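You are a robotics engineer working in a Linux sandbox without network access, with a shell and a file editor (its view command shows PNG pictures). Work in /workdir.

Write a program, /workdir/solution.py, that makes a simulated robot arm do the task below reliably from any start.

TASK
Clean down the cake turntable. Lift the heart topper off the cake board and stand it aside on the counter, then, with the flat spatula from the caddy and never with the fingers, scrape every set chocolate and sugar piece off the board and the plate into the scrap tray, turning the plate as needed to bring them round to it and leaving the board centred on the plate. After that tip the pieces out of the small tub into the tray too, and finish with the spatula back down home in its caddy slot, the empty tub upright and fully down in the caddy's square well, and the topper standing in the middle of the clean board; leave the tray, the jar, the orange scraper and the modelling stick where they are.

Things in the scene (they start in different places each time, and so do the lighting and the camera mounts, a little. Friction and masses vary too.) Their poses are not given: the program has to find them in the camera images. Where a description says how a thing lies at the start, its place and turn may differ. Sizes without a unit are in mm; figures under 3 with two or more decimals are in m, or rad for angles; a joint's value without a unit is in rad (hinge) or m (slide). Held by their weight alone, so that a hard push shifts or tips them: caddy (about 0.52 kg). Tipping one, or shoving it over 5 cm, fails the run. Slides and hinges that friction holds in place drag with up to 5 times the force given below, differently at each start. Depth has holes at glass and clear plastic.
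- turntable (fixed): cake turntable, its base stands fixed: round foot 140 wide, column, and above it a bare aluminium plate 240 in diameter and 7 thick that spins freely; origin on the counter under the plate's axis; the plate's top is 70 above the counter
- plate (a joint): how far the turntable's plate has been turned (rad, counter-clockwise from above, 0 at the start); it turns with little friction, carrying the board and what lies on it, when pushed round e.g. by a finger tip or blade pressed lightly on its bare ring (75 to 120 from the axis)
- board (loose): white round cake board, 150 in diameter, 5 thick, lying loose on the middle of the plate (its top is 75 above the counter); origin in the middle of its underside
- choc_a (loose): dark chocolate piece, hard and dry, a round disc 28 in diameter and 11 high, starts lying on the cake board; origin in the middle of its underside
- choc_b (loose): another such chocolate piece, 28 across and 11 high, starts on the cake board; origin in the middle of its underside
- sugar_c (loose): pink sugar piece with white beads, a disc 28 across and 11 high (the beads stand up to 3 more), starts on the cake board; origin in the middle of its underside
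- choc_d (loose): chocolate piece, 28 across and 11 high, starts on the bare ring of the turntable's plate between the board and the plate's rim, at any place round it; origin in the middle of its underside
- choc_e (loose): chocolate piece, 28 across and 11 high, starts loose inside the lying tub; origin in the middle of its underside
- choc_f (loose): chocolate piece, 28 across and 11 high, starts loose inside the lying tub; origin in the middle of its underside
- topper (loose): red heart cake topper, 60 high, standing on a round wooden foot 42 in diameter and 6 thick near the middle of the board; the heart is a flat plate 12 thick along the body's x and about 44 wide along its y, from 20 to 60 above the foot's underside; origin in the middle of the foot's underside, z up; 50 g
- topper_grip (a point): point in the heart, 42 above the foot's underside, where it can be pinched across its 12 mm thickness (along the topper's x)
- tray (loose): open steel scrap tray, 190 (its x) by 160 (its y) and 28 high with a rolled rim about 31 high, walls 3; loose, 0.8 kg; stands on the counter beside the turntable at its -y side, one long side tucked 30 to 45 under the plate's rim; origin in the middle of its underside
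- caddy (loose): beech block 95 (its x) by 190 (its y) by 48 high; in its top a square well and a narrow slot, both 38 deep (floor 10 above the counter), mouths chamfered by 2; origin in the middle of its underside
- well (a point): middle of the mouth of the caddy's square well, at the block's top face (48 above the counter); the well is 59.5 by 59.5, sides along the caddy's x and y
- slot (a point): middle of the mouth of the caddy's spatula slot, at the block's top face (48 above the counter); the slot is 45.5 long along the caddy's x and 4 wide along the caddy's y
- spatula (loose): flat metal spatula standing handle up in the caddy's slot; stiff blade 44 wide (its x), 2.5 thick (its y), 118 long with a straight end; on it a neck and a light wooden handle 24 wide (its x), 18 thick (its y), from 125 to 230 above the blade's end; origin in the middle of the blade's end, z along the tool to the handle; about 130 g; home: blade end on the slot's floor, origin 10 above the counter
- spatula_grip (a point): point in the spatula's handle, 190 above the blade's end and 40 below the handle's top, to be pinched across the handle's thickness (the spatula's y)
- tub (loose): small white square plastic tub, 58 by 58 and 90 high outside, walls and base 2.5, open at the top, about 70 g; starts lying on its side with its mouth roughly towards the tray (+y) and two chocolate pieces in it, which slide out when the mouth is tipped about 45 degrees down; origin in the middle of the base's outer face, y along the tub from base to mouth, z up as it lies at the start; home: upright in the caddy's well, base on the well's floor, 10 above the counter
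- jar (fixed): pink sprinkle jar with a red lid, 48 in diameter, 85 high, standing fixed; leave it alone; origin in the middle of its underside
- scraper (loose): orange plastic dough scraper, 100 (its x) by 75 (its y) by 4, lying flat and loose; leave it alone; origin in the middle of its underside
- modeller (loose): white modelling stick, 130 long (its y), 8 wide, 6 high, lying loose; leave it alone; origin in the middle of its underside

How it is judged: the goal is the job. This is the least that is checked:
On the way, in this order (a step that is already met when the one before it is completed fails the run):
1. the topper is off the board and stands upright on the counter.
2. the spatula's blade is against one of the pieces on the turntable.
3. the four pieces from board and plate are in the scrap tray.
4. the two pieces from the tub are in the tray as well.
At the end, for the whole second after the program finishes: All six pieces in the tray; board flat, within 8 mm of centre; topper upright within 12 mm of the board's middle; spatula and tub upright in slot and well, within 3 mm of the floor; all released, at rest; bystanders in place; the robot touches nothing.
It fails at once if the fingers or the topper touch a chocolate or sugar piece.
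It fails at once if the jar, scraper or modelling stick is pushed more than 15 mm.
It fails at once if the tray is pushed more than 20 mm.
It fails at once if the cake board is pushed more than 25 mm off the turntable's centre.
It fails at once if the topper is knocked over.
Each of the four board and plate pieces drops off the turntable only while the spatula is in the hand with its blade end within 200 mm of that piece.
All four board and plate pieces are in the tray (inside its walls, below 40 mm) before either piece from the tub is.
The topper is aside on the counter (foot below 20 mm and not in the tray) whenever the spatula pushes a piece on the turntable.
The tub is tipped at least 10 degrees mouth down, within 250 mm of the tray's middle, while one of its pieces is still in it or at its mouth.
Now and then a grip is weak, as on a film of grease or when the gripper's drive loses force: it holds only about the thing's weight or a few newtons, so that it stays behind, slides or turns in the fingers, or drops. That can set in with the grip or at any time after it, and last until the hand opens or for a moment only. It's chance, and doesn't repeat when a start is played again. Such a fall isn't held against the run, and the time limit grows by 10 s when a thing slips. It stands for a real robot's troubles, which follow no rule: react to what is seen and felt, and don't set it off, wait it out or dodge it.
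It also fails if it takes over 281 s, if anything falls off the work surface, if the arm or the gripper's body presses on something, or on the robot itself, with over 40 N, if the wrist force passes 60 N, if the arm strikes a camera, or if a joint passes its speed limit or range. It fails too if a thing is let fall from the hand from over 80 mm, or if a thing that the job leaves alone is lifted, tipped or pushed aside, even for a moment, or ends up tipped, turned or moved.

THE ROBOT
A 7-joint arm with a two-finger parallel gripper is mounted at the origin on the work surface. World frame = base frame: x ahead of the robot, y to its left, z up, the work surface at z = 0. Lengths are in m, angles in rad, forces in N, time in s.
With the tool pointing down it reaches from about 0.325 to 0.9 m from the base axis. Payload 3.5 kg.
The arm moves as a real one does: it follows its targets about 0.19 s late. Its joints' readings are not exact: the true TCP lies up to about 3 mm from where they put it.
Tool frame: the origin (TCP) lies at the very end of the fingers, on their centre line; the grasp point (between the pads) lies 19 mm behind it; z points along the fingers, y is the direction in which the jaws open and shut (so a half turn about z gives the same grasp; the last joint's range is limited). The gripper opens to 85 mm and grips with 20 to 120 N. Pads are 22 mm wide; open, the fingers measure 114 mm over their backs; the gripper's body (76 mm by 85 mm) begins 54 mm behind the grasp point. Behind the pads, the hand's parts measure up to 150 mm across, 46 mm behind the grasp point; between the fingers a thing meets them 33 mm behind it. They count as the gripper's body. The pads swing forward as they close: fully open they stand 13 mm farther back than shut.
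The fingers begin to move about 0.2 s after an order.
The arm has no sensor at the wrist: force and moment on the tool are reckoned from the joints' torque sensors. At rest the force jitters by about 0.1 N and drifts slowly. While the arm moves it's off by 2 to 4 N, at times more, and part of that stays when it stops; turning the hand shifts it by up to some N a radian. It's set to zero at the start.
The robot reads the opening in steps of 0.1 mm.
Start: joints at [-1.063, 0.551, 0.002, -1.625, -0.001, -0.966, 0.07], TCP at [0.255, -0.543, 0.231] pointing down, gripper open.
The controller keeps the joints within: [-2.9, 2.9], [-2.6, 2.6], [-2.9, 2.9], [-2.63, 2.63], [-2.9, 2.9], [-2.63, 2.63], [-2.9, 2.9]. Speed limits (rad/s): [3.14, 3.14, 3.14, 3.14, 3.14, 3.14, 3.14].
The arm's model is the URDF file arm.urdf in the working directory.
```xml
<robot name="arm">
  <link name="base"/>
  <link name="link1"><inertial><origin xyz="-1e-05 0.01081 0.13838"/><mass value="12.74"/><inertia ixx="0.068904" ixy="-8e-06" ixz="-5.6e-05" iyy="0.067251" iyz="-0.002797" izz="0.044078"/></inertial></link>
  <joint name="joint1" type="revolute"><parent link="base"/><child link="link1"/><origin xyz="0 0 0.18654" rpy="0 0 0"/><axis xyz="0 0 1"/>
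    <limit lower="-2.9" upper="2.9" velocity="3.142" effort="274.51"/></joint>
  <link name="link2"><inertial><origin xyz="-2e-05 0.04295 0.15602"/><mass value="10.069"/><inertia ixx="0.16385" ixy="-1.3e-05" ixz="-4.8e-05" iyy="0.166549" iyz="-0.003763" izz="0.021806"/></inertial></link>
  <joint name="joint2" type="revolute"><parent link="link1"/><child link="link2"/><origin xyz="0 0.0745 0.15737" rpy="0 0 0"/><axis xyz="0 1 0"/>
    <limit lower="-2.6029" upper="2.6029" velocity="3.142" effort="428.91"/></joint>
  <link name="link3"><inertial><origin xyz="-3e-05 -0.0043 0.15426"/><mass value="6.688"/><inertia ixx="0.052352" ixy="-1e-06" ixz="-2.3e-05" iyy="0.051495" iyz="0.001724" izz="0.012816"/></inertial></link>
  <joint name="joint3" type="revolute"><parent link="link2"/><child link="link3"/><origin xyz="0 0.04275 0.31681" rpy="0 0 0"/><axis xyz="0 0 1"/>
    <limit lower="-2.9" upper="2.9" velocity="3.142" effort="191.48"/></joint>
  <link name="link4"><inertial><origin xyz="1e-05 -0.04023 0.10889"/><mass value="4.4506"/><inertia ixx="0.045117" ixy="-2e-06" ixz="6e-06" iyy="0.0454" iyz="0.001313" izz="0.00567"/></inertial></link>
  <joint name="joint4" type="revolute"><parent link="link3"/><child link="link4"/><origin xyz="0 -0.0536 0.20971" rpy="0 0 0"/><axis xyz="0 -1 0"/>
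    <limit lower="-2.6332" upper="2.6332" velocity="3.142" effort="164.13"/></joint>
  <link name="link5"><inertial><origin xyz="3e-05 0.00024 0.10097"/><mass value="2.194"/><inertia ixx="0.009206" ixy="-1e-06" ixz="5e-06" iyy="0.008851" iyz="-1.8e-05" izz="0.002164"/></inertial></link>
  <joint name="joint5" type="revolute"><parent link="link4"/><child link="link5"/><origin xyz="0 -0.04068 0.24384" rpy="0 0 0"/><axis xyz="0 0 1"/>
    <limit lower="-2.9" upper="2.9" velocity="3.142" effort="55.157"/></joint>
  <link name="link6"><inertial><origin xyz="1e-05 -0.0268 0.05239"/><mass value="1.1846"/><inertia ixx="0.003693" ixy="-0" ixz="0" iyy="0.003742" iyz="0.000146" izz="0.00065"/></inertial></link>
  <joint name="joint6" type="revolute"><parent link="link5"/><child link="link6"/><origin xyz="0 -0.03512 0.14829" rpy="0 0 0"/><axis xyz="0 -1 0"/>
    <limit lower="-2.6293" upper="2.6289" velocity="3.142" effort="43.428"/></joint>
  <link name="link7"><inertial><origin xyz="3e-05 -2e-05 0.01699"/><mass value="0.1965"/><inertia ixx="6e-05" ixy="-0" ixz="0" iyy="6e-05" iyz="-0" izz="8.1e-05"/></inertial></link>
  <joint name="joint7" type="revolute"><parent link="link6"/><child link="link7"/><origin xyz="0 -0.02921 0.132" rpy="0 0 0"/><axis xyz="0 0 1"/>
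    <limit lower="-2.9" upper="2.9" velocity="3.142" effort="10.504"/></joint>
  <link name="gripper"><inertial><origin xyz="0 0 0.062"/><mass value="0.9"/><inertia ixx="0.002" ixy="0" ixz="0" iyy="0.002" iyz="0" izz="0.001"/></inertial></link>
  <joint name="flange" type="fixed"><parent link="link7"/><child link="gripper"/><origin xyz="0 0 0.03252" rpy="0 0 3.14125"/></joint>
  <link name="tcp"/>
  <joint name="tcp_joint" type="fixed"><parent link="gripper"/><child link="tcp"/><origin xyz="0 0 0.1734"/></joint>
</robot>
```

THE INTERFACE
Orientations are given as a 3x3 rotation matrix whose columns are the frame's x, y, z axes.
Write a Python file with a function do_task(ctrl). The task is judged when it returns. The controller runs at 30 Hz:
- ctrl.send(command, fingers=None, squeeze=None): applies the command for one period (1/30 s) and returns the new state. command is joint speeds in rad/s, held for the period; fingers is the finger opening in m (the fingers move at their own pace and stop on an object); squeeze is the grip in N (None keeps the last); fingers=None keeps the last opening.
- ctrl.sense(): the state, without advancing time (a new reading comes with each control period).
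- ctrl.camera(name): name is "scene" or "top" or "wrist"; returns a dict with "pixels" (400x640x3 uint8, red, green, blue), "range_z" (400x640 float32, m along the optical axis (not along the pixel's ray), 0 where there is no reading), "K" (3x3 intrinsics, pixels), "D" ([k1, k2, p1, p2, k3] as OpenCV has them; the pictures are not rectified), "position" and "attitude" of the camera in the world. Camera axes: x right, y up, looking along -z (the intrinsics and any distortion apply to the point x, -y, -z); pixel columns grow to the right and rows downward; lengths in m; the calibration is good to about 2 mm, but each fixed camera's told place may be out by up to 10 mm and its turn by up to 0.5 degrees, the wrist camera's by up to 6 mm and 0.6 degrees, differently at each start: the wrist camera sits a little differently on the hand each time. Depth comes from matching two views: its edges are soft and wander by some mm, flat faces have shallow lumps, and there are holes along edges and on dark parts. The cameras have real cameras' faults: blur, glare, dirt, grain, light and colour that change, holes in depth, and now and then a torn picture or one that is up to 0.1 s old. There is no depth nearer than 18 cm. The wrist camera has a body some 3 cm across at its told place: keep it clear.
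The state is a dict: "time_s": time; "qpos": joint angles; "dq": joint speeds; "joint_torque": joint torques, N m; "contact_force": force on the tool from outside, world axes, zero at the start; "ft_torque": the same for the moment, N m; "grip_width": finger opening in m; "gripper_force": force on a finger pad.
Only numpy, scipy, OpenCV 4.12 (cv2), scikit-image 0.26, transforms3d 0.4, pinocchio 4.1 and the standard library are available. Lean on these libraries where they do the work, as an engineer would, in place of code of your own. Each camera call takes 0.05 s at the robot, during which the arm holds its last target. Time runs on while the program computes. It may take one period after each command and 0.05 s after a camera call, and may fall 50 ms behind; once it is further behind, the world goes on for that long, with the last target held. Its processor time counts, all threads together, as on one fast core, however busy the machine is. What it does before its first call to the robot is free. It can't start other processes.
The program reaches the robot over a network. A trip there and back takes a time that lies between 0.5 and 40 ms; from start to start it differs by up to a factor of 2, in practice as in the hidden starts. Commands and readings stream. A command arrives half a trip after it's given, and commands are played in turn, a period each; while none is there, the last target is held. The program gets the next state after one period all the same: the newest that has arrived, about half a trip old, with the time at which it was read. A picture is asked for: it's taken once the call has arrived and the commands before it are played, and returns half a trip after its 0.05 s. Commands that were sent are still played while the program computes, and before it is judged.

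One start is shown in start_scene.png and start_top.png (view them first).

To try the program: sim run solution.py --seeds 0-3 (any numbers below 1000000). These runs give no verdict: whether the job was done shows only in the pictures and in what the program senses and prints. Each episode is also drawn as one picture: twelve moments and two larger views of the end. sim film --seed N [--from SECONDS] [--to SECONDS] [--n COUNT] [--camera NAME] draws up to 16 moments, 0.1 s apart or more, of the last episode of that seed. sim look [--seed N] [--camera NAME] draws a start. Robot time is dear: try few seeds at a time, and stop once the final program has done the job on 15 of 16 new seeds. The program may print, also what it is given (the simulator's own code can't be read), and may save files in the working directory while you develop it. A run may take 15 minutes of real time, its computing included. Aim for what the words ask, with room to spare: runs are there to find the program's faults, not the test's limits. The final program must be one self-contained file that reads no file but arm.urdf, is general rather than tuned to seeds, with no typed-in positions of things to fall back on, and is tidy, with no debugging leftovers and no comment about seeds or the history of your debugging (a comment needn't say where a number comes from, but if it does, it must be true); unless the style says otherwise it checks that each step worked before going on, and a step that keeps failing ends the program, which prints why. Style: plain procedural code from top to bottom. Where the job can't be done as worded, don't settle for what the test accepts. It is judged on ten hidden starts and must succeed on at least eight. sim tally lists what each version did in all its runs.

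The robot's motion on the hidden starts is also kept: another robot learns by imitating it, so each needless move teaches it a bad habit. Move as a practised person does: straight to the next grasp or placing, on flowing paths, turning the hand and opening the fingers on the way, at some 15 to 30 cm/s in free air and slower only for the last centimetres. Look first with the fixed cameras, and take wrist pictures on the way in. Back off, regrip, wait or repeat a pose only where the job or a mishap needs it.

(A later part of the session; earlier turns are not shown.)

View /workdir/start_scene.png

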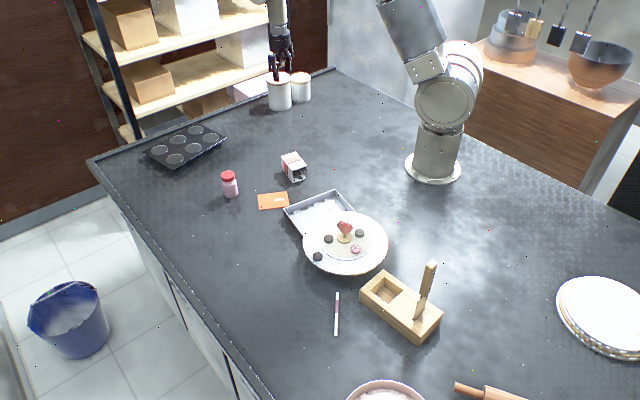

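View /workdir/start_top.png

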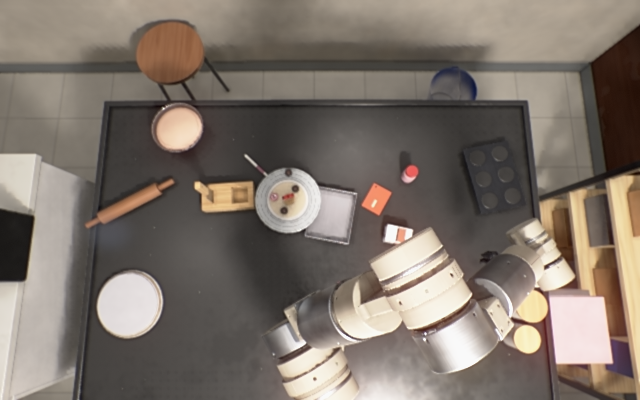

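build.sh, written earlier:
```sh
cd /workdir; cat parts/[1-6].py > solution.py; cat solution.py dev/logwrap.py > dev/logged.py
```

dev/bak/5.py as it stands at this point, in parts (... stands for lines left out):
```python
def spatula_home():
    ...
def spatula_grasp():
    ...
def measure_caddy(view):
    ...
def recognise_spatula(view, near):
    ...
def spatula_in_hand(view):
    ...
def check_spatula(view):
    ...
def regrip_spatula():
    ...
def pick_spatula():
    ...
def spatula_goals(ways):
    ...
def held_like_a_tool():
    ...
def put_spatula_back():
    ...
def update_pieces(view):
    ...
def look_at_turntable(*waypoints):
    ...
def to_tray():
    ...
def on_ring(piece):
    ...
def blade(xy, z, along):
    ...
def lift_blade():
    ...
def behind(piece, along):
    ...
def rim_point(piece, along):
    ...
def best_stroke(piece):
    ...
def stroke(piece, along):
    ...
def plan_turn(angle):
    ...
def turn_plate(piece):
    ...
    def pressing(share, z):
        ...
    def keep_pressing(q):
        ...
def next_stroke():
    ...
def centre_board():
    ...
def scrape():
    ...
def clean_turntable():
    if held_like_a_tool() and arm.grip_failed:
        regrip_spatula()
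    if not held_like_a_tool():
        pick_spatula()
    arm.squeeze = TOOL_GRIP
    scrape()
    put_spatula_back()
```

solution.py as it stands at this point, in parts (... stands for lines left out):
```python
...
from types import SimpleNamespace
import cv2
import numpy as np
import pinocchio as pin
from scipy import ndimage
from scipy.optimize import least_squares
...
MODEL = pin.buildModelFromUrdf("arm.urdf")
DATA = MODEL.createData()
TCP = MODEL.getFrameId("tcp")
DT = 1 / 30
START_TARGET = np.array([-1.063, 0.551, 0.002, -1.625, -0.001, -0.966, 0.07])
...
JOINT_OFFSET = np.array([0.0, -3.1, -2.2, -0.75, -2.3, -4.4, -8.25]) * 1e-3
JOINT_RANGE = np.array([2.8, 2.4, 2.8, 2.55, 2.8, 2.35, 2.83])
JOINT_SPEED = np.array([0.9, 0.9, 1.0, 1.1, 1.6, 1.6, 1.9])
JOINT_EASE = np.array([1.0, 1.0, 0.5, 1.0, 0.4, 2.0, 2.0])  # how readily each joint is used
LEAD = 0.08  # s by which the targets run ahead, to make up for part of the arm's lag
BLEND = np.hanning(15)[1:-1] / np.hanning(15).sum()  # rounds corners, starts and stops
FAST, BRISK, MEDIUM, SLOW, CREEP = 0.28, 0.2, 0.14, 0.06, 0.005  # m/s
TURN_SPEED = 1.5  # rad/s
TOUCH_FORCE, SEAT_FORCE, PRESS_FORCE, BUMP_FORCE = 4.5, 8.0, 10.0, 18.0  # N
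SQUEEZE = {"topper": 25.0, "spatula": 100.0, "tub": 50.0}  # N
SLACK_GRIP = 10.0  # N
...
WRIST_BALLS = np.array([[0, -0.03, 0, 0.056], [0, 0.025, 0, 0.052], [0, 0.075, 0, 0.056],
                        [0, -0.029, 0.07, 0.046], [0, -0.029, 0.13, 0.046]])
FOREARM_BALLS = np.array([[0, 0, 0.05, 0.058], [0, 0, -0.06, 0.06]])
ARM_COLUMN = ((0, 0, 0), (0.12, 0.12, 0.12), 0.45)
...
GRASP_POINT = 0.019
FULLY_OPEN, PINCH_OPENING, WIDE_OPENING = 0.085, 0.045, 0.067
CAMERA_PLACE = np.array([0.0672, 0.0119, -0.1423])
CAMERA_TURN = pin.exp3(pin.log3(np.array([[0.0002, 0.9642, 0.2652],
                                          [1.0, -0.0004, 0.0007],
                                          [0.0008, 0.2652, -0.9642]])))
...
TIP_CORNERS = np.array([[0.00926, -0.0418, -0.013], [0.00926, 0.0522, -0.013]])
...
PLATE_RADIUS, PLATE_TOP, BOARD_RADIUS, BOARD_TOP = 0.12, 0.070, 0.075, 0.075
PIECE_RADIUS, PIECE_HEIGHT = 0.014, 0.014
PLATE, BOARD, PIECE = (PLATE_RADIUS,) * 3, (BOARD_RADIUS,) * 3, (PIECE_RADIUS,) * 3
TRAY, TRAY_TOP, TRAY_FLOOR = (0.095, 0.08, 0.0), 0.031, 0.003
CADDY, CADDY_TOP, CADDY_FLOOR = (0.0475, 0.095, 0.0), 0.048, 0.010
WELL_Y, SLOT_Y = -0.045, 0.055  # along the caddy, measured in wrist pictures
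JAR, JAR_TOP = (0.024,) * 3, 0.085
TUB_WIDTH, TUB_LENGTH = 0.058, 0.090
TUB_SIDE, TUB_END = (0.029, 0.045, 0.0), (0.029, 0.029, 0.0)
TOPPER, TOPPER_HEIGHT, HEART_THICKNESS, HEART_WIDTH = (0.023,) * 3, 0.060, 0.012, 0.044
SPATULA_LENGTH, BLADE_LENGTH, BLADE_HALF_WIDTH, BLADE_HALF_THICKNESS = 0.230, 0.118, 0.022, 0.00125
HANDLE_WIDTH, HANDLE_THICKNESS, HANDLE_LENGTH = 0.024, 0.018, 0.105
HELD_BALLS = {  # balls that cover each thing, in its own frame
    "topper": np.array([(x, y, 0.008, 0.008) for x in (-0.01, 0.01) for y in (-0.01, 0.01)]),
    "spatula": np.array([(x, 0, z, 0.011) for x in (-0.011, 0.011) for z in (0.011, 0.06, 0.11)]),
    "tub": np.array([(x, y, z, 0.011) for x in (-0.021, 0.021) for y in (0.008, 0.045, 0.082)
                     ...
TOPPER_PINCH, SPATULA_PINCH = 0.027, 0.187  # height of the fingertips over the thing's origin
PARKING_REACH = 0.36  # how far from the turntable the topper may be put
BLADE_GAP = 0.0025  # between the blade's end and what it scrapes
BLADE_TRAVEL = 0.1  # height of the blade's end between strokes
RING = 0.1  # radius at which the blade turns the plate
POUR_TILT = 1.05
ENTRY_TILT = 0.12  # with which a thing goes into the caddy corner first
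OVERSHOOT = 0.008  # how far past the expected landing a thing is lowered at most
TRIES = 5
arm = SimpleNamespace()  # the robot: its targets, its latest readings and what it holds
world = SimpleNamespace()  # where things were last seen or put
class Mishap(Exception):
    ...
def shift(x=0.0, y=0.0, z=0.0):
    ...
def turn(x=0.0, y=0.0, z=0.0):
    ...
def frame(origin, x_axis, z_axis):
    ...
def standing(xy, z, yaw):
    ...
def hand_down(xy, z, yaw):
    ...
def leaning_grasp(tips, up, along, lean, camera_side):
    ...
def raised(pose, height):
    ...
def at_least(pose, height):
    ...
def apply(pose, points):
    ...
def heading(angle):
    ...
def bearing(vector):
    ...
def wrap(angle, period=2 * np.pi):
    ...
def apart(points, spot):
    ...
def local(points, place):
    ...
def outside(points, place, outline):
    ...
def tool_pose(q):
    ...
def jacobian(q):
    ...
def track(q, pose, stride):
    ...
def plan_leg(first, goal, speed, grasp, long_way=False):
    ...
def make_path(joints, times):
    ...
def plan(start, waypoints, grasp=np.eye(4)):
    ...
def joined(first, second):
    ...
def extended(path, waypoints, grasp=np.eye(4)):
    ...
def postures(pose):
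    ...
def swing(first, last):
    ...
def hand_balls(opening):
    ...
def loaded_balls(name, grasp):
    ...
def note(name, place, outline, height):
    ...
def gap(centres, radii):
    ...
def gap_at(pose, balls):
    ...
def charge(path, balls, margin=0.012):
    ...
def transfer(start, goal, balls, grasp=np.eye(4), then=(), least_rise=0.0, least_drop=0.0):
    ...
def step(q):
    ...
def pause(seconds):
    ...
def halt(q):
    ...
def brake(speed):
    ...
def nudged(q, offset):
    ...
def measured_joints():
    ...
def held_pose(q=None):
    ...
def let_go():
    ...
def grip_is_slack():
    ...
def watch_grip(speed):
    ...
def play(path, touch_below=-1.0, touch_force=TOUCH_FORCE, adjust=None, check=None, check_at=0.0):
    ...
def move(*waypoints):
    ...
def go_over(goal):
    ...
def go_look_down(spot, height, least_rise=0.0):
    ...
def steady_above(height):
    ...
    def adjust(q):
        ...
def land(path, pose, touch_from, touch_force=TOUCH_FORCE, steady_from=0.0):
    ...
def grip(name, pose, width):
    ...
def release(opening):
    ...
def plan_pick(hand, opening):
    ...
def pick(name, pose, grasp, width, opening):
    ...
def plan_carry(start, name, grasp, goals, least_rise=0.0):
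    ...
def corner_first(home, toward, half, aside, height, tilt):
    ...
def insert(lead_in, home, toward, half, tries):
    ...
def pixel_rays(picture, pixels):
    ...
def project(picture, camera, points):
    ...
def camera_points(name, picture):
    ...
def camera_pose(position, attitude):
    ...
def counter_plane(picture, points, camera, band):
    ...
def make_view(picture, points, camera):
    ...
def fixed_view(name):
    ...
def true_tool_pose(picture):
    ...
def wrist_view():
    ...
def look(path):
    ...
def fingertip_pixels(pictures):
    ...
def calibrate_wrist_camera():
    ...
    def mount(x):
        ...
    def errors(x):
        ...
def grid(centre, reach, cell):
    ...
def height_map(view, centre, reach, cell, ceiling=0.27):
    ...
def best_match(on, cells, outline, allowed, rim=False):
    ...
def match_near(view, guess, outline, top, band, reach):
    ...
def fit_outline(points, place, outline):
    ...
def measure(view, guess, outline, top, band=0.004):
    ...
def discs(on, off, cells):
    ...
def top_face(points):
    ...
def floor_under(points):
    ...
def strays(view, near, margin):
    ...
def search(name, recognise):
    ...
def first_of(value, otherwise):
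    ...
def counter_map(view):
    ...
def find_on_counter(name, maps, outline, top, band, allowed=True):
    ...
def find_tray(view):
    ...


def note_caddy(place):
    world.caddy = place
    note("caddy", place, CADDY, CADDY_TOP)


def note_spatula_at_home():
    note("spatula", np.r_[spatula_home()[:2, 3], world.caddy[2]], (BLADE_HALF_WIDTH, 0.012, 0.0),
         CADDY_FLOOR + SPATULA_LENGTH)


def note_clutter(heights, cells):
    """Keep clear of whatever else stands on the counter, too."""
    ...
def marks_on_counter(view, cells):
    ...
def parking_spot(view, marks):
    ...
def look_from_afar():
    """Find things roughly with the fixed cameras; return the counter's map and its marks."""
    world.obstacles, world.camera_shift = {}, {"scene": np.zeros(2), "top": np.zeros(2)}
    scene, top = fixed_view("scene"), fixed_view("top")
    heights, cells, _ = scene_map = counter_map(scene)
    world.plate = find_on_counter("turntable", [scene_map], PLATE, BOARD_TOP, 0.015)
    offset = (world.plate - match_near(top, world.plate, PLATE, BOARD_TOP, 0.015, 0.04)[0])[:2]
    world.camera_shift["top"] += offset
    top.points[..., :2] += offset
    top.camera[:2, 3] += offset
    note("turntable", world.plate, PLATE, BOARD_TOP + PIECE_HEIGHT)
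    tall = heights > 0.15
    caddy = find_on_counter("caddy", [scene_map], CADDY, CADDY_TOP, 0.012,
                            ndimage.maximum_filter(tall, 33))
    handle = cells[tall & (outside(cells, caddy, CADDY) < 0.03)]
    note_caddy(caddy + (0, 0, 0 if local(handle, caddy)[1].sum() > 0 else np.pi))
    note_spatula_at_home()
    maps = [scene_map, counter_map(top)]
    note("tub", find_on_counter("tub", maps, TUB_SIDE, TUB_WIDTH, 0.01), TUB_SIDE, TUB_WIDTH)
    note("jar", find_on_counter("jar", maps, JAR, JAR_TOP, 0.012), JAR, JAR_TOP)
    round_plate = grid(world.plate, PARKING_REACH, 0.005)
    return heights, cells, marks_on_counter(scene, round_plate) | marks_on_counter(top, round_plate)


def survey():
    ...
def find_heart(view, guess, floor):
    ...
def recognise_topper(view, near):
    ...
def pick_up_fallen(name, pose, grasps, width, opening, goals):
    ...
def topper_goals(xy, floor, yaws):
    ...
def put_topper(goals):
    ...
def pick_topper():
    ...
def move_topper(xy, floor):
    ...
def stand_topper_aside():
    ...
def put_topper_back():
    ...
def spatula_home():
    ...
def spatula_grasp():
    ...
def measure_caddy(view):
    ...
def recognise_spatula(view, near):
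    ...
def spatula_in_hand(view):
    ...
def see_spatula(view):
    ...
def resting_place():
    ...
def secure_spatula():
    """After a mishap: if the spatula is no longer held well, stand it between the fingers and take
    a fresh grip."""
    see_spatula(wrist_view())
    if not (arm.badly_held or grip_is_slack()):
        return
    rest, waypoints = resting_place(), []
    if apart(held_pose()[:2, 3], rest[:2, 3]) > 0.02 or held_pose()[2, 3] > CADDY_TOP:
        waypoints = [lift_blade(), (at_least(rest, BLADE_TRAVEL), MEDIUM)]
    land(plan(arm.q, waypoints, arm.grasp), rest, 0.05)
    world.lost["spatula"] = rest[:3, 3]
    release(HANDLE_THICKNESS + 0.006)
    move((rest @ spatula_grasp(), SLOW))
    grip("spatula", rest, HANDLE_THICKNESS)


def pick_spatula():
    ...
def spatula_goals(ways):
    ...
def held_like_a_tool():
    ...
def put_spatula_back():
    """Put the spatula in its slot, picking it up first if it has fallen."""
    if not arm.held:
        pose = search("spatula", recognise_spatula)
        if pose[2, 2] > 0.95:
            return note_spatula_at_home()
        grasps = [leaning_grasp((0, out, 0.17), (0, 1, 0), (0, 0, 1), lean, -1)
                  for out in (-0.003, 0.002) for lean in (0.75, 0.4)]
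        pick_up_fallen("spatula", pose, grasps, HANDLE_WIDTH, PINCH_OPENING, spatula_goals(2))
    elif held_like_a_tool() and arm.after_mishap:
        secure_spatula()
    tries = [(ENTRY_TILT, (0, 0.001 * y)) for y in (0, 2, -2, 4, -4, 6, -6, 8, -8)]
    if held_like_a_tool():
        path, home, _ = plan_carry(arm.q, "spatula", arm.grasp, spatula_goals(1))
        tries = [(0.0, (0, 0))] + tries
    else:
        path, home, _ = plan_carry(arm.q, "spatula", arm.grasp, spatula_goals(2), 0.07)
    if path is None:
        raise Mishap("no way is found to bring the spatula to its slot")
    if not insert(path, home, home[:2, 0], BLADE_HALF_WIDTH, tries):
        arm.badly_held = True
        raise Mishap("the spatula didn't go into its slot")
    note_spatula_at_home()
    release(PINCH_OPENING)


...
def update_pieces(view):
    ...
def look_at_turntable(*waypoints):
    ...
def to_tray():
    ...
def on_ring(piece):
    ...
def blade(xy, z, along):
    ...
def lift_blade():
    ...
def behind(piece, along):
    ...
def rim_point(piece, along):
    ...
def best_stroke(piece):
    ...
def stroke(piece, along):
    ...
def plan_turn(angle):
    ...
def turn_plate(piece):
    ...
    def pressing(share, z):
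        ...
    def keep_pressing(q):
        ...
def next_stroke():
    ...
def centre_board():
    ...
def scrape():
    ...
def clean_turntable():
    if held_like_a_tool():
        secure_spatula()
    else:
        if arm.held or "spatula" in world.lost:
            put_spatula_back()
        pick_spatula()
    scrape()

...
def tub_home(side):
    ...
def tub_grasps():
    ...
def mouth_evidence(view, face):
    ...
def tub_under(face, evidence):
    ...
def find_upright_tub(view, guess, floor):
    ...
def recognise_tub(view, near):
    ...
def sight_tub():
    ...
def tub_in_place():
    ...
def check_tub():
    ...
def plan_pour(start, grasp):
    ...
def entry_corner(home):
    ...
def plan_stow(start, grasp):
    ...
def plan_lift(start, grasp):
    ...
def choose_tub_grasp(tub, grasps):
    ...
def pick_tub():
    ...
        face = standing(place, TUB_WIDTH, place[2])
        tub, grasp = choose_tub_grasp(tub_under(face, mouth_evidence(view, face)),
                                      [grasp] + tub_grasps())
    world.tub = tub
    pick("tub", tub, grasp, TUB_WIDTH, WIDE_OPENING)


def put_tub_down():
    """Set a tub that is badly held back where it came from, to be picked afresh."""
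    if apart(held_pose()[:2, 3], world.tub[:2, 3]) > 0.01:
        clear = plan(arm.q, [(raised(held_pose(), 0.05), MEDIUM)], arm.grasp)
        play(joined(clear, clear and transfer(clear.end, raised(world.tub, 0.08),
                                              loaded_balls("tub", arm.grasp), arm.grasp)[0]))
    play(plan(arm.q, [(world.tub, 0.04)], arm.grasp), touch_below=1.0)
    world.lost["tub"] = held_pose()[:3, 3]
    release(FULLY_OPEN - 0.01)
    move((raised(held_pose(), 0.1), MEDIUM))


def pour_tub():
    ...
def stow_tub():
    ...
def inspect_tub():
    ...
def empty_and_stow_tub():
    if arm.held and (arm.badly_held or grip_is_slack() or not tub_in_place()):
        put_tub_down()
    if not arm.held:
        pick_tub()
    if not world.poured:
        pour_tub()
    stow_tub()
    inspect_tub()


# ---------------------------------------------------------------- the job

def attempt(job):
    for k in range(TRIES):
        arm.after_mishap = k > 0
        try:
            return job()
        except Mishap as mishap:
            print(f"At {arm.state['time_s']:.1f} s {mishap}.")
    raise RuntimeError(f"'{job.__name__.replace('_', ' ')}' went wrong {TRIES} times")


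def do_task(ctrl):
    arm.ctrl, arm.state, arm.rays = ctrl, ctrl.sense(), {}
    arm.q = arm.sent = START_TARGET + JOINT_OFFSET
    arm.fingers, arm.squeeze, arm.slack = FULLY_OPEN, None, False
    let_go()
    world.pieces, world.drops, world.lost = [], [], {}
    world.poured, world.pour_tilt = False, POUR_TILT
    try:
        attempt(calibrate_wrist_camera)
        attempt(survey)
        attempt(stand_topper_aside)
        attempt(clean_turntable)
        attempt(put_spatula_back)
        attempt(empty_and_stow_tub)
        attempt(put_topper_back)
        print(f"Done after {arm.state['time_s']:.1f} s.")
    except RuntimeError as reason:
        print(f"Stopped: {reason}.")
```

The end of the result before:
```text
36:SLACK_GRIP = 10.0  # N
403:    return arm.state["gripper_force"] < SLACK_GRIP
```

```bash
cd /workdir && cat > dev/ed.py <<'E'
def sub(k, a, b):
    fn=f'parts/{k}.py'; s=open(fn).read(); assert s.count(a)==1,(fn,a,s.count(a))
    open(fn,'w').write(s.replace(a,b))
def cut(k, a, b, new):
    fn=f'parts/{k}.py'; s=open(fn).read(); i=s.index(a); j=s.index(b,i) if b else len(s); open(fn,'w').write(s[:i]+new+s[j:])
E
PYTHONPATH=dev python3 - <<'E'
from ed import *
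cut(6,'def attempt','def do_task','''def attempt(job, first_aid=None):
    """Do a step of the job; after a mishap, give first aid and try again."""
    for k in range(TRIES):
        try:
            if k and first_aid:
                first_aid()
            return job()
        except Mishap as mishap:
            print(f"At {arm.state['time_s']:.1f} s {mishap}.")
    raise RuntimeError(f"'{job.__name__.replace('_', ' ')}' went wrong {TRIES} times")


''')
sub(6,'attempt(clean_turntable)','attempt(clean_turntable, secure_spatula)')
sub(6,'attempt(put_spatula_back)','attempt(put_spatula_back, secure_spatula)')
sub(6,'attempt(empty_and_stow_tub)','attempt(empty_and_stow_tub, secure_tub)')
sub(6,'''    if arm.held and (arm.badly_held or grip_is_slack() or not tub_in_place()):
        put_tub_down()
''','')
sub(6,'''def put_tub_down():
    """Set a tub that is badly held back where it came from, to be picked afresh."""
''','''def secure_tub():
    """After a mishap: set a badly held tub back where it came from, to be picked afresh."""
    if not arm.held or not (arm.badly_held or grip_is_slack()) and tub_in_place():
        return
''')
sub(5,'''    elif held_like_a_tool() and arm.after_mishap:
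        secure_spatula()
''','')
sub(5,'''    see_spatula(wrist_view())
    if not (''','''    if not held_like_a_tool():
        return
    see_spatula(wrist_view())
    if not (''')
sub(5,'''    if held_like_a_tool():
        secure_spatula()
    else:
        if arm''','''    if not held_like_a_tool():
        if arm''')
sub(5,'            return note_spatula_at_home()','            note_spatula_at_home()\n            return')
E
sh dev/build.sh
cat > dev/mc.py <<'E'
# kinematic Monte Carlo of the planning: no physics, perfect perception
import sys,time; sys.path.insert(0,'.')
import os; os.environ['OMP_NUM_THREADS']='1'
import solution as S
from solution import *
np.set_printoptions(precision=2,suppress=True,linewidth=200)
T=SimpleNamespace(t=0,log=[])
def fplay(path,*a,**k):
    if path is None: raise Mishap('noreach '+'<'.join(f.name for f in __import__('traceback').extract_stack()[-5:-1][::-1]))
    pts=np.array([tool_pose(q)[:3,3] for q in path.joints]); 
    T.t+=path.duration+0.4; T.len+=np.linalg.norm(np.diff(pts,axis=0),axis=1).sum(); arm.q=path.end; arm.state['qpos']=arm.q-JOINT_OFFSET; return False
def fland(path,pose,*a,**k):
    fplay(extended(path,[(pose,SLOW)],arm.grasp)); return 0.0
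def fgrip(name,pose,width):
    arm.held=name; arm.grasp=np.linalg.inv(pose)@tool_pose(arm.q); arm.badly_held=False; world.lost.pop(name,None); arm.state['grip_width']=width; arm.held_width=width; arm.fingers=0
def frelease(o): let_go(); arm.fingers=o; arm.state['grip_width']=o
S.play=fplay; S.land=fland; S.grip=fgrip; S.release=frelease; S.pause=lambda s:0; S.wrist_view=lambda:None; S.check_tub=lambda:0
S.measure_caddy=lambda v:0; S.see_spatula=lambda v:0; S.update_pieces=lambda v:0
S.sight_tub=lambda:T.tub; S.mouth_evidence=lambda v,f:1
S.measure=lambda v,g,o,*a:{TUB_SIDE:T.tubplace}.get(o)
def finsp():
    home=tub_home(0); S.look(go_look_down(home[:2,3],.27,least_rise=.06))
S.inspect_tub=finsp
S.find_heart=lambda *a:standing(world.board,.075,0)
def layout(seed):
    r=np.random.default_rng(seed); U=r.uniform
    while True:
        tt=np.array([U(.49,.67),U(-.08,.14)]); d=U(-.5,.5); plate=np.r_[tt,0]; tray=np.r_[tt+U(.155,.17)*heading(d-np.pi/2),d+U(-.1,.1)]
        cad=np.array([U(.36,.6),U(.19,.46),U(-.4,.1)]); tub=np.array([U(.35,.6),U(-.47,-.23),U(-.6,.6) if r.random()<.4 else U(-2.2,2.2)]); jar=np.array([U(.55,.77),U(-.38,-.23),0])
        def pts(p,o): return np.array([(standing(p,0,p[2])@shift(a*o[0],b*o[1]))[:2,3] for a in(-1,0,1) for b in(-1,-.5,0,.5,1)])
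        if outside(pts(cad,CADDY),plate,PLATE).min()<.05: continue
        if min(outside(pts(tub,TUB_SIDE),p,o).min() for p,o in((plate,PLATE),(tray,TRAY),(jar,JAR)))<.03: continue
        if outside(jar,tray,TRAY)<.05: continue
        break
    world.obstacles={}; world.plate=plate; world.board=plate.copy(); world.tray=tray
    note('turntable',plate,PLATE,BOARD_TOP+PIECE_HEIGHT); note_caddy(cad); note_spatula_at_home(); note('tub',tub,TUB_SIDE,TUB_WIDTH); note('jar',jar,JAR,JAR_TOP); note('tray',tray,TRAY,TRAY_TOP)
    T.tubplace=tub; T.tub=standing(tub,.029,tub[2])@shift(y=-.045)
    world.topper=standing(tt+U(-.005,.005,2),.075,U(-3,3))
    ps=[]
    while len(ps)<3:
        p=tt+U(.039,.058)*heading(U(0,6.3))
        if all(apart(p,o)>.032 for o in ps): ps.append(p)
    world.pieces=ps+[tt+U(.092,.103)*heading(U(0,6.3))]
    world.drops=[];world.lost={};world.poured=False;world.pour_tilt=POUR_TILT
    cells=grid(plate,PARKING_REACH,.005); marks=apart(cells,(U(.35,.5),U(-.25,.1)))<.06
    S.height_map=lambda *a:(np.where(marks,.004,0),cells)
    world.parking=parking_spot(None,marks)
    arm.q=START_TARGET; arm.state=dict(grip_width=.085,gripper_force=50,qpos=arm.q,time_s=0); arm.fingers=.085; let_go(); arm.free_force=np.zeros(3)
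    T.t=0;T.len=0
    fplay(plan(arm.q, [(hand_down(world.plate[:2] - (0.02, 0.0), 0.27, 0.0), FAST)]))
def one(seed):
    layout(seed); out=f'{seed:3d}'; bad=0
    for f in (stand_topper_aside,clean_turntable,put_spatula_back,pick_tub,pour_tub,stow_tub,finsp,put_topper_back):
        t,c=T.t,time.process_time()
        try: f()
        except (Mishap,RuntimeError) as e: return out+f' FAIL {f.__name__} {e} tub {T.tubplace} cad {world.caddy} tt {world.plate} jar {world.obstacles["jar"][0]} park {world.parking}'
        out+=f' | {T.t-t:4.1f} ({time.process_time()-c:3.1f})'
    return out+f' len {T.len:.1f} tubyaw {T.tubplace[2]:.1f}'
if __name__=='__main__':
    from multiprocessing import Pool
    for o in Pool().imap(one,range(int(sys.argv[1]),int(sys.argv[2]))): print(o)
E
nproc; time python3 dev/mc.py 0 80
```

```text
4
  0 |  4.0 (0.0) | 18.5 (0.0) |  3.5 (0.0) |  4.2 (0.1) |  5.3 (0.0) |  6.4 (0.0) |  2.5 (0.2) |  5.2 (0.0) len 7.0 tubyaw -0.6
  1 |  3.8 (0.0) | 20.5 (0.0) |  3.5 (0.0) |  5.2 (0.2) |  3.7 (0.0) |  5.9 (0.0) |  1.7 (0.0) |  5.2 (0.0) len 7.7 tubyaw 0.2
  2 |  3.8 (0.0) | 19.1 (0.0) |  3.5 (0.0) |  4.3 (0.3) |  3.7 (0.0) |  5.6 (0.1) |  6.6 (0.4) |  5.2 (0.0) len 8.6 tubyaw -0.1
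  3 |  4.0 (0.0) | 18.1 (0.0) |  3.9 (0.0) |  5.2 (0.3) |  3.9 (0.0) |  5.9 (0.1) |  1.7 (0.0) |  5.2 (0.0) len 7.6 tubyaw -0.9
  4 |  4.2 (0.0) | 20.8 (0.0) |  4.0 (0.0) |  4.7 (0.2) |  5.5 (0.0) |  6.2 (0.1) |  2.7 (0.0) |  5.2 (0.0) len 8.1 tubyaw -0.1
  5 |  4.0 (0.0) | 17.3 (0.1) |  3.3 (0.0) |  4.0 (0.2) |  4.0 (0.0) |  5.4 (0.1) |  2.6 (0.2) |  5.4 (0.0) len 6.8 tubyaw -1.2
  6 |  4.1 (0.0) | 21.1 (0.0) |  3.6 (0.0) |  4.6 (0.1) |  3.5 (0.0) |  5.2 (0.0) |  1.7 (0.0) |  5.2 (0.0) len 7.6 tubyaw 0.2
  7 |  3.8 (0.0) | 21.3 (0.0) |  3.8 (0.0) |  4.9 (0.3) |  3.6 (0.0) |  5.9 (0.1) |  1.7 (0.0) |  5.8 (0.0) len 8.0 tubyaw -1.8
  8 |  4.0 (0.0) | 20.1 (0.0) |  4.0 (0.0) |  5.1 (0.1) |  3.3 (0.0) |  6.0 (0.0) |  1.7 (0.0) |  5.2 (0.0) len 7.7 tubyaw -0.4
  9 |  4.3 (0.0) | 21.9 (0.0) |  4.2 (0.0) |  4.9 (0.4) |  5.1 (0.0) |  6.2 (0.1) |  1.6 (0.0) |  5.3 (0.0) len 8.1 tubyaw 0.8
 10 |  3.8 (0.0) | 21.8 (0.0) |  3.7 (0.0) |  4.7 (0.1) |  2.5 (0.0) |  5.5 (0.0) |  1.7 (0.0) FAIL put_topper_back noreach look<put_topper_back<one<worker tub [ 0.48 -0.39 -0.24] cad [ 0.52  0.33 -0.17] tt [ 0.52 -0.01  0.  ] jar [ 0.69 -0.37  0.  ] park [0.4  0.17]
 11 |  4.3 (0.0) | 19.6 (0.0) |  3.8 (0.0) |  4.9 (0.1) |  3.1 (0.0) |  5.8 (0.0) |  1.7 (0.0) |  5.3 (0.0) len 7.6 tubyaw 0.1
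 12 |  4.0 (0.0) | 19.1 (0.0) |  3.6 (0.0) |  3.8 (0.2) |  2.9 (0.0) FAIL stow_tub noreach fland<insert<stow_tub<one tub [ 0.36 -0.24  0.12] cad [ 0.41  0.23 -0.02] tt [ 0.56 -0.03  0.  ] jar [ 0.64 -0.33  0.  ] park [0.77 0.04]
 13 |  3.9 (0.0) | 17.9 (0.0) |  3.8 (0.0) |  4.6 (0.3) |  3.6 (0.0) |  5.6 (0.1) |  2.5 (0.1) |  5.1 (0.0) len 7.1 tubyaw -0.9
 14 |  4.1 (0.0) | 20.5 (0.0) |  3.5 (0.0) |  4.7 (0.2) |  3.2 (0.0) |  5.7 (0.0) |  2.3 (0.0) |  5.4 (0.0) len 7.4 tubyaw -0.3
 15 |  4.0 (0.0) | 20.8 (0.0) |  3.6 (0.0) |  4.4 (0.2) |  4.3 (0.0) |  5.5 (0.1) |  1.7 (0.0) |  5.7 (0.0) len 7.4 tubyaw 1.5
 16 |  4.0 (0.0) | 18.7 (0.0) |  3.8 (0.0) |  5.0 (0.2) |  3.8 (0.0) |  5.8 (0.1) |  1.7 (0.0) |  5.2 (0.0) len 7.6 tubyaw -0.1
 17 |  4.2 (0.0) | 19.2 (0.0) |  3.5 (0.0) |  4.8 (0.2) |  3.3 (0.0) |  5.9 (0.0) |  1.7 (0.0) |  5.2 (0.0) len 7.3 tubyaw -0.1
 18 |  3.8 (0.0) | 19.1 (0.0) |  3.6 (0.0) |  4.9 (0.2) |  3.4 (0.0) |  5.9 (0.0) |  1.7 (0.0) |  5.3 (0.0) len 7.4 tubyaw 0.3
 19 |  4.2 (0.0) | 20.5 (0.0) |  3.5 (0.0) |  4.4 (0.4) |  2.9 (0.0) |  6.1 (0.1) |  2.3 (0.0) |  5.2 (0.0) len 7.1 tubyaw -0.3
 20 |  4.3 (0.0) | 22.5 (0.0) |  3.6 (0.0) |  5.1 (0.3) |  3.3 (0.0) |  5.3 (0.0) |  1.6 (0.0) |  5.4 (0.0) len 7.8 tubyaw -0.0
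 21 |  3.8 (0.0) | 16.3 (0.0) |  3.6 (0.0) |  4.8 (0.1) |  4.2 (0.0) |  5.9 (0.0) |  1.7 (0.0) FAIL put_topper_back noreach look<put_topper_back<one<worker tub [ 0.46 -0.47 -0.03] cad [ 0.44  0.31 -0.07] tt [0.64 0.07 0.  ] jar [ 0.72 -0.29  0.  ] park [0.43 0.12]
 22 |  4.1 (0.0) | 19.6 (0.0) |  4.2 (0.0) |  5.0 (0.2) |  2.8 (0.0) |  6.1 (0.1) |  2.2 (0.0) |  5.3 (0.0) len 7.6 tubyaw -2.0
 23 |  3.8 (0.0) | 20.6 (0.0) |  3.5 (0.0) |  4.2 (0.2) |  4.2 (0.0) |  7.5 (0.0) FAIL finsp noreach look<finsp<one<worker tub [ 0.43 -0.37 -0.84] cad [ 0.45  0.22 -0.17] tt [0.66 0.02 0.  ] jar [ 0.72 -0.36  0.  ] park [ 0.45 -0.01]
 24 |  4.0 (0.0) | 21.6 (0.0) |  3.7 (0.0) |  4.8 (0.2) |  3.3 (0.0) |  5.6 (0.1) |  2.6 (0.2) |  5.1 (0.0) len 7.7 tubyaw 0.3
 25 |  4.0 (0.0) | 17.5 (0.0) |  4.5 (0.0) |  5.3 (0.3) |  3.2 (0.0) |  6.1 (0.1) |  1.7 (0.0) |  5.5 (0.0) len 7.8 tubyaw 1.8
 26 |  4.2 (0.0) | 23.5 (0.0) |  3.9 (0.0) |  4.9 (0.3) |  3.0 (0.0) |  5.6 (0.1) |  1.7 (0.0) |  5.2 (0.0) len 7.7 tubyaw -0.7
 27 |  4.0 (0.0) | 18.2 (0.0) |  3.6 (0.0) |  5.2 (0.4) |  3.6 (0.0) |  6.2 (0.1) |  2.3 (0.0) |  5.2 (0.0) len 7.4 tubyaw 1.8
 28 |  3.8 (0.0) | 20.4 (0.0) |  3.8 (0.0) |  4.6 (0.1) |  3.2 (0.0) |  5.5 (0.0) |  1.7 (0.0) |  5.2 (0.0) len 7.6 tubyaw 0.4
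 29 |  3.8 (0.0) | 18.8 (0.0) |  3.5 (0.0) |  4.6 (0.2) |  3.4 (0.0) |  5.8 (0.0) |  1.7 (0.0) |  6.0 (0.0) len 7.3 tubyaw 0.5
 30 |  3.8 (0.0) | 20.8 (0.0) |  3.6 (0.0) |  4.7 (0.2) |  3.1 (0.0) |  5.9 (0.1) |  1.7 (0.0) |  6.0 (0.0) len 7.6 tubyaw -1.4
 31 |  4.1 (0.0) | 21.5 (0.0) |  4.0 (0.0) |  4.7 (0.2) |  2.4 (0.0) |  6.2 (0.1) |  2.6 (0.0) |  5.2 (0.0) len 7.8 tubyaw -0.8
 32 |  4.1 (0.0) | 22.5 (0.0) |  4.0 (0.0) |  5.0 (0.3) |  2.8 (0.0) |  6.2 (0.1) |  2.3 (0.0) |  5.2 (0.0) len 7.9 tubyaw 0.1
 33 |  3.8 (0.0) | 23.4 (0.0) |  3.8 (0.0) |  4.7 (0.1) |  2.9 (0.0) |  5.4 (0.0) |  1.7 (0.0) |  6.1 (0.0) len 7.9 tubyaw -0.5
 34 |  4.0 (0.0) | 21.4 (0.0) |  3.7 (0.0) |  4.5 (0.4) |  3.6 (0.0) |  6.0 (0.1) |  2.1 (0.0) |  5.3 (0.0) len 7.5 tubyaw 0.8
 35 |  4.1 (0.0) | 20.3 (0.0) |  3.8 (0.0) |  5.2 (0.1) |  3.5 (0.0) |  5.8 (0.0) |  1.7 (0.0) |  5.2 (0.0) len 7.5 tubyaw -1.5
 36 |  3.8 (0.0) | 24.2 (0.0) |  3.7 (0.0) |  4.8 (0.2) |  3.3 (0.0) |  5.9 (0.1) |  2.3 (0.0) |  5.2 (0.0) len 7.6 tubyaw -0.1
 37 |  3.8 (0.0) | 22.6 (0.1) |  3.8 (0.0) |  5.3 (0.2) |  4.1 (0.0) |  5.6 (0.1) |  1.6 (0.0) |  6.5 (0.0) len 8.5 tubyaw 0.9
 38 |  3.8 (0.0) | 19.5 (0.0) |  3.6 (0.0) |  4.8 (0.3) |  3.4 (0.0) |  5.5 (0.1) |  2.4 (0.1) |  5.2 (0.0) len 7.2 tubyaw 0.1
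 39 |  4.0 (0.0) | 18.8 (0.0) |  4.0 (0.0) |  4.9 (0.2) |  4.2 (0.0) |  5.9 (0.1) |  1.7 (0.0) |  5.2 (0.0) len 7.5 tubyaw 1.3
 40 |  3.8 (0.0) | 18.3 (0.0) |  3.5 (0.0) |  4.6 (0.2) |  3.7 (0.0) |  6.2 (0.1) FAIL finsp noreach look<finsp<one<worker tub [ 0.57 -0.39  0.08] cad [ 0.37  0.28 -0.21] tt [0.63 0.11 0.  ] jar [ 0.72 -0.35  0.  ] park [0.42 0.08]
 41 |  4.0 (0.0) | 18.6 (0.0) |  3.5 (0.0) |  4.5 (0.1) |  3.2 (0.0) |  5.3 (0.0) |  1.7 (0.0) |  5.7 (0.0) len 7.2 tubyaw 1.6
 42 |  3.8 (0.0) | 21.6 (0.0) |  3.5 (0.0) |  5.0 (0.3) |  3.5 (0.0) |  5.9 (0.1) |  2.3 (0.0) |  5.3 (0.0) len 7.6 tubyaw 0.5
 43 |  4.1 (0.0) | 19.7 (0.0) |  3.7 (0.0) |  4.5 (0.1) |  2.4 (0.0) |  5.4 (0.0) |  1.7 (0.0) |  5.2 (0.0) len 7.0 tubyaw -0.1
 44 |  3.8 (0.0) | 20.0 (0.0) |  3.5 (0.0) |  4.7 (0.2) |  3.2 (0.0) |  5.6 (0.0) |  1.7 (0.0) |  5.2 (0.0) len 7.2 tubyaw 0.2
 45 |  3.8 (0.0) | 21.1 (0.0) |  3.9 (0.0) |  4.7 (0.2) |  4.1 (0.0) |  6.5 (0.1) |  2.1 (0.0) |  6.2 (0.0) len 7.8 tubyaw 1.5
 46 |  4.1 (0.0) | 20.6 (0.0) |  3.9 (0.0) |  4.9 (0.2) |  3.2 (0.0) |  5.8 (0.0) |  1.7 (0.0) |  5.6 (0.0) len 7.5 tubyaw -0.1
 47 |  4.4 (0.0) | 16.6 (0.0) |  3.9 (0.0) |  5.0 (0.2) |  3.9 (0.0) |  5.4 (0.0) |  1.7 (0.0) |  5.2 (0.0) len 7.3 tubyaw 2.0
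 48 |  3.8 (0.0) | 18.8 (0.0) |  3.6 (0.0) |  4.8 (0.3) |  2.9 (0.0) FAIL stow_tub noreach fland<insert<stow_tub<one tub [ 0.54 -0.42 -0.5 ] cad [ 0.57  0.35 -0.14] tt [0.56 0.05 0.  ] jar [ 0.65 -0.32  0.  ] park [0.4  0.19]
 49 |  4.3 (0.0) | 16.0 (0.0) |  3.9 (0.0) |  5.1 (0.2) |  3.4 (0.0) |  5.9 (0.0) |  1.7 (0.0) |  5.3 (0.0) len 7.3 tubyaw 0.6
 50 |  4.0 (0.0) | 22.9 (0.0) |  3.8 (0.0) |  4.6 (0.2) |  5.5 (0.0) |  6.3 (0.0) |  1.7 (0.0) |  5.5 (0.0) len 8.0 tubyaw -0.1
 51 |  3.8 (0.0) | 17.5 (0.0) |  3.7 (0.0) |  4.2 (0.6) |  4.7 (0.0) |  5.9 (0.1) |  1.6 (0.0) |  6.0 (0.0) len 7.2 tubyaw 0.4
 52 |  4.0 (0.0) | 21.2 (0.0) |  3.7 (0.0) |  4.5 (0.3) |  2.5 (0.0) |  6.0 (0.1) |  2.4 (0.0) |  5.2 (0.0) len 7.4 tubyaw -0.4
 53 |  4.3 (0.0) | 20.0 (0.0) |  4.1 (0.0) |  5.2 (0.1) |  2.9 (0.0) |  5.7 (0.0) |  1.7 (0.0) |  5.3 (0.0) len 7.7 tubyaw -0.0
 54 |  3.8 (0.0) | 21.1 (0.0) |  3.8 (0.0) |  4.2 (0.3) |  4.0 (0.0) FAIL stow_tub noreach fland<insert<stow_tub<one tub [ 0.42 -0.26 -2.12] cad [ 0.39  0.3  -0.16] tt [ 0.61 -0.01  0.  ] jar [ 0.56 -0.31  0.  ] park [0.42 0.09]
 55 |  4.1 (0.0) | 21.6 (0.1) |  3.4 (0.0) |  4.7 (0.2) |  4.0 (0.0) |  6.1 (0.1) |  2.4 (0.1) |  5.2 (0.0) len 7.5 tubyaw 0.1
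 56 |  3.8 (0.0) | 20.4 (0.0) |  4.2 (0.0) |  4.8 (0.3) |  2.7 (0.0) |  5.9 (0.1) |  1.7 (0.0) |  5.8 (0.0) len 7.7 tubyaw 0.1
 57 |  4.0 (0.0) | 20.0 (0.0) |  3.7 (0.0) |  4.6 (0.1) |  3.1 (0.0) |  5.4 (0.0) |  1.7 (0.0) |  5.2 (0.0) len 7.3 tubyaw -0.0
 58 |  3.9 (0.0) | 21.4 (0.0) |  3.6 (0.0) |  4.9 (0.2) |  3.6 (0.0) |  5.7 (0.0) |  1.6 (0.0) |  5.7 (0.0) len 7.7 tubyaw 0.4
 59 |  3.8 (0.0) | 21.6 (0.0) |  3.8 (0.0) |  4.6 (0.2) |  5.1 (0.0) |  6.1 (0.1) |  2.7 (0.0) |  5.2 (0.0) len 8.0 tubyaw -0.4
 60 |  4.3 (0.0) | 24.4 (0.0) |  4.4 (0.0) |  5.2 (0.4) |  2.8 (0.0) |  6.2 (0.1) |  2.3 (0.1) |  5.5 (0.0) len 8.1 tubyaw -2.1
 61 |  4.0 (0.0) | 22.2 (0.0) |  3.9 (0.0) |  4.9 (0.3) |  3.1 (0.0) |  5.5 (0.1) |  1.8 (0.0) |  5.1 (0.0) len 7.7 tubyaw 0.5
 62 |  3.8 (0.0) | 21.4 (0.0) |  4.0 (0.0) |  5.2 (0.1) |  3.2 (0.0) |  5.8 (0.0) |  1.7 (0.0) |  6.1 (0.0) len 8.1 tubyaw 0.1
 63 |  4.5 (0.0) | 20.9 (0.0) |  3.2 (0.0) |  4.0 (0.3) |  3.3 (0.0) |  6.5 (0.1) |  2.4 (0.0) |  6.4 (0.0) len 7.2 tubyaw -0.1
 64 |  4.4 (0.0) | 19.4 (0.0) |  4.2 (0.0) |  5.3 (0.2) |  3.8 (0.0) |  5.9 (0.1) |  1.7 (0.0) |  5.4 (0.0) len 8.1 tubyaw 0.2
 65 |  4.1 (0.0) | 21.5 (0.0) |  3.8 (0.0) |  5.4 (0.5) |  3.5 (0.0) |  6.2 (0.1) |  2.2 (0.0) |  5.2 (0.0) len 7.9 tubyaw 0.1
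 66 |  3.8 (0.0) | 19.2 (0.0) |  3.4 (0.0) |  4.7 (0.2) |  3.3 (0.0) |  6.1 (0.0) |  1.7 (0.0) FAIL put_topper_back noreach look<put_topper_back<one<worker tub [ 0.49 -0.45  1.92] cad [ 0.42  0.26 -0.08] tt [ 0.53 -0.01  0.  ] jar [ 0.7  -0.27  0.  ] park [0.74 0.05]
 67 |  3.8 (0.0) | 24.1 (0.1) |  3.7 (0.0) |  4.0 (0.1) |  2.5 (0.0) |  5.5 (0.0) |  1.7 (0.0) |  5.9 (0.0) len 7.4 tubyaw -0.6
 68 |  3.9 (0.0) | 21.9 (0.0) |  3.7 (0.0) |  4.5 (0.4) |  5.4 (0.0) FAIL stow_tub noreach fland<insert<stow_tub<one tub [ 0.51 -0.34  0.07] cad [ 0.38  0.31 -0.17] tt [0.62 0.05 0.  ] jar [ 0.69 -0.28  0.  ] park [0.41 0.12]
 69 |  3.7 (0.0) | 17.3 (0.0) |  3.6 (0.0) |  4.8 (0.3) |  3.4 (0.0) |  5.4 (0.0) |  1.6 (0.0) |  6.1 (0.0) len 7.0 tubyaw 0.9
 70 |  3.8 (0.0) | 19.2 (0.0) |  3.8 (0.0) |  5.2 (0.4) |  3.3 (0.0) |  6.2 (0.1) |  2.2 (0.0) |  5.3 (0.0) len 7.5 tubyaw 0.1
 71 |  4.2 (0.0) | 21.8 (0.0) |  3.7 (0.0) |  4.9 (0.1) |  3.2 (0.0) |  5.6 (0.0) |  1.6 (0.0) |  5.2 (0.0) len 7.7 tubyaw -0.5
 72 |  3.9 (0.0) | 19.4 (0.0) |  3.5 (0.0) |  4.0 (0.2) |  3.5 (0.0) |  6.3 (0.0) FAIL finsp noreach look<finsp<one<worker tub [ 0.49 -0.24  0.33] cad [ 0.4   0.3  -0.02] tt [0.67 0.11 0.  ] jar [ 0.6  -0.25  0.  ] park [0.45 0.1 ]
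 73 |  4.4 (0.0) | 19.1 (0.0) |  3.5 (0.0) |  4.5 (0.2) |  3.6 (0.0) |  5.7 (0.0) |  1.7 (0.0) |  5.5 (0.0) len 7.2 tubyaw 0.5
 74 |  4.0 (0.0) | 21.8 (0.0) |  3.9 (0.0) |  4.6 (0.1) |  2.4 (0.0) |  5.5 (0.0) |  1.7 (0.0) |  5.2 (0.0) len 7.6 tubyaw -0.3
 75 |  3.8 (0.0) | 21.4 (0.0) |  4.3 (0.0) |  5.4 (0.3) |  3.9 (0.0) |  7.9 (0.1) |  2.5 (0.1) |  5.3 (0.0) len 8.4 tubyaw 1.4
 76 |  4.2 (0.0) | 21.9 (0.0) |  3.4 (0.0) |  4.7 (0.3) |  5.2 (0.0) |  6.9 (0.1) |  1.7 (0.0) |  5.2 (0.0) len 8.0 tubyaw -0.5
 77 |  3.8 (0.0) | 20.8 (0.0) |  3.9 (0.0) |  4.5 (0.3) |  3.5 (0.0) |  6.1 (0.1) |  1.7 (0.0) |  5.2 (0.0) len 7.6 tubyaw 0.5
 78 |  4.0 (0.0) | 16.9 (0.0) |  3.8 (0.0) |  4.6 (0.3) |  5.4 (0.0) |  6.2 (0.1) |  1.9 (0.0) FAIL put_topper_back noreach pick<pick_topper<move_topper<put_topper_back tub [ 0.48 -0.35 -0.11] cad [ 0.58  0.33 -0.25] tt [ 0.65 -0.03  0.  ] jar [ 0.75 -0.32  0.  ] park [0.53 0.15]
 79 |  3.9 (0.0) | 23.5 (0.0) |  4.1 (0.0) |  4.4 (0.3) |  3.4 (0.0) |  5.8 (0.1) |  1.7 (0.0) |  5.8 (0.0) len 8.0 tubyaw 0.5

real	0m9.909s
user	0m35.340s
sys	0m0.206s
```

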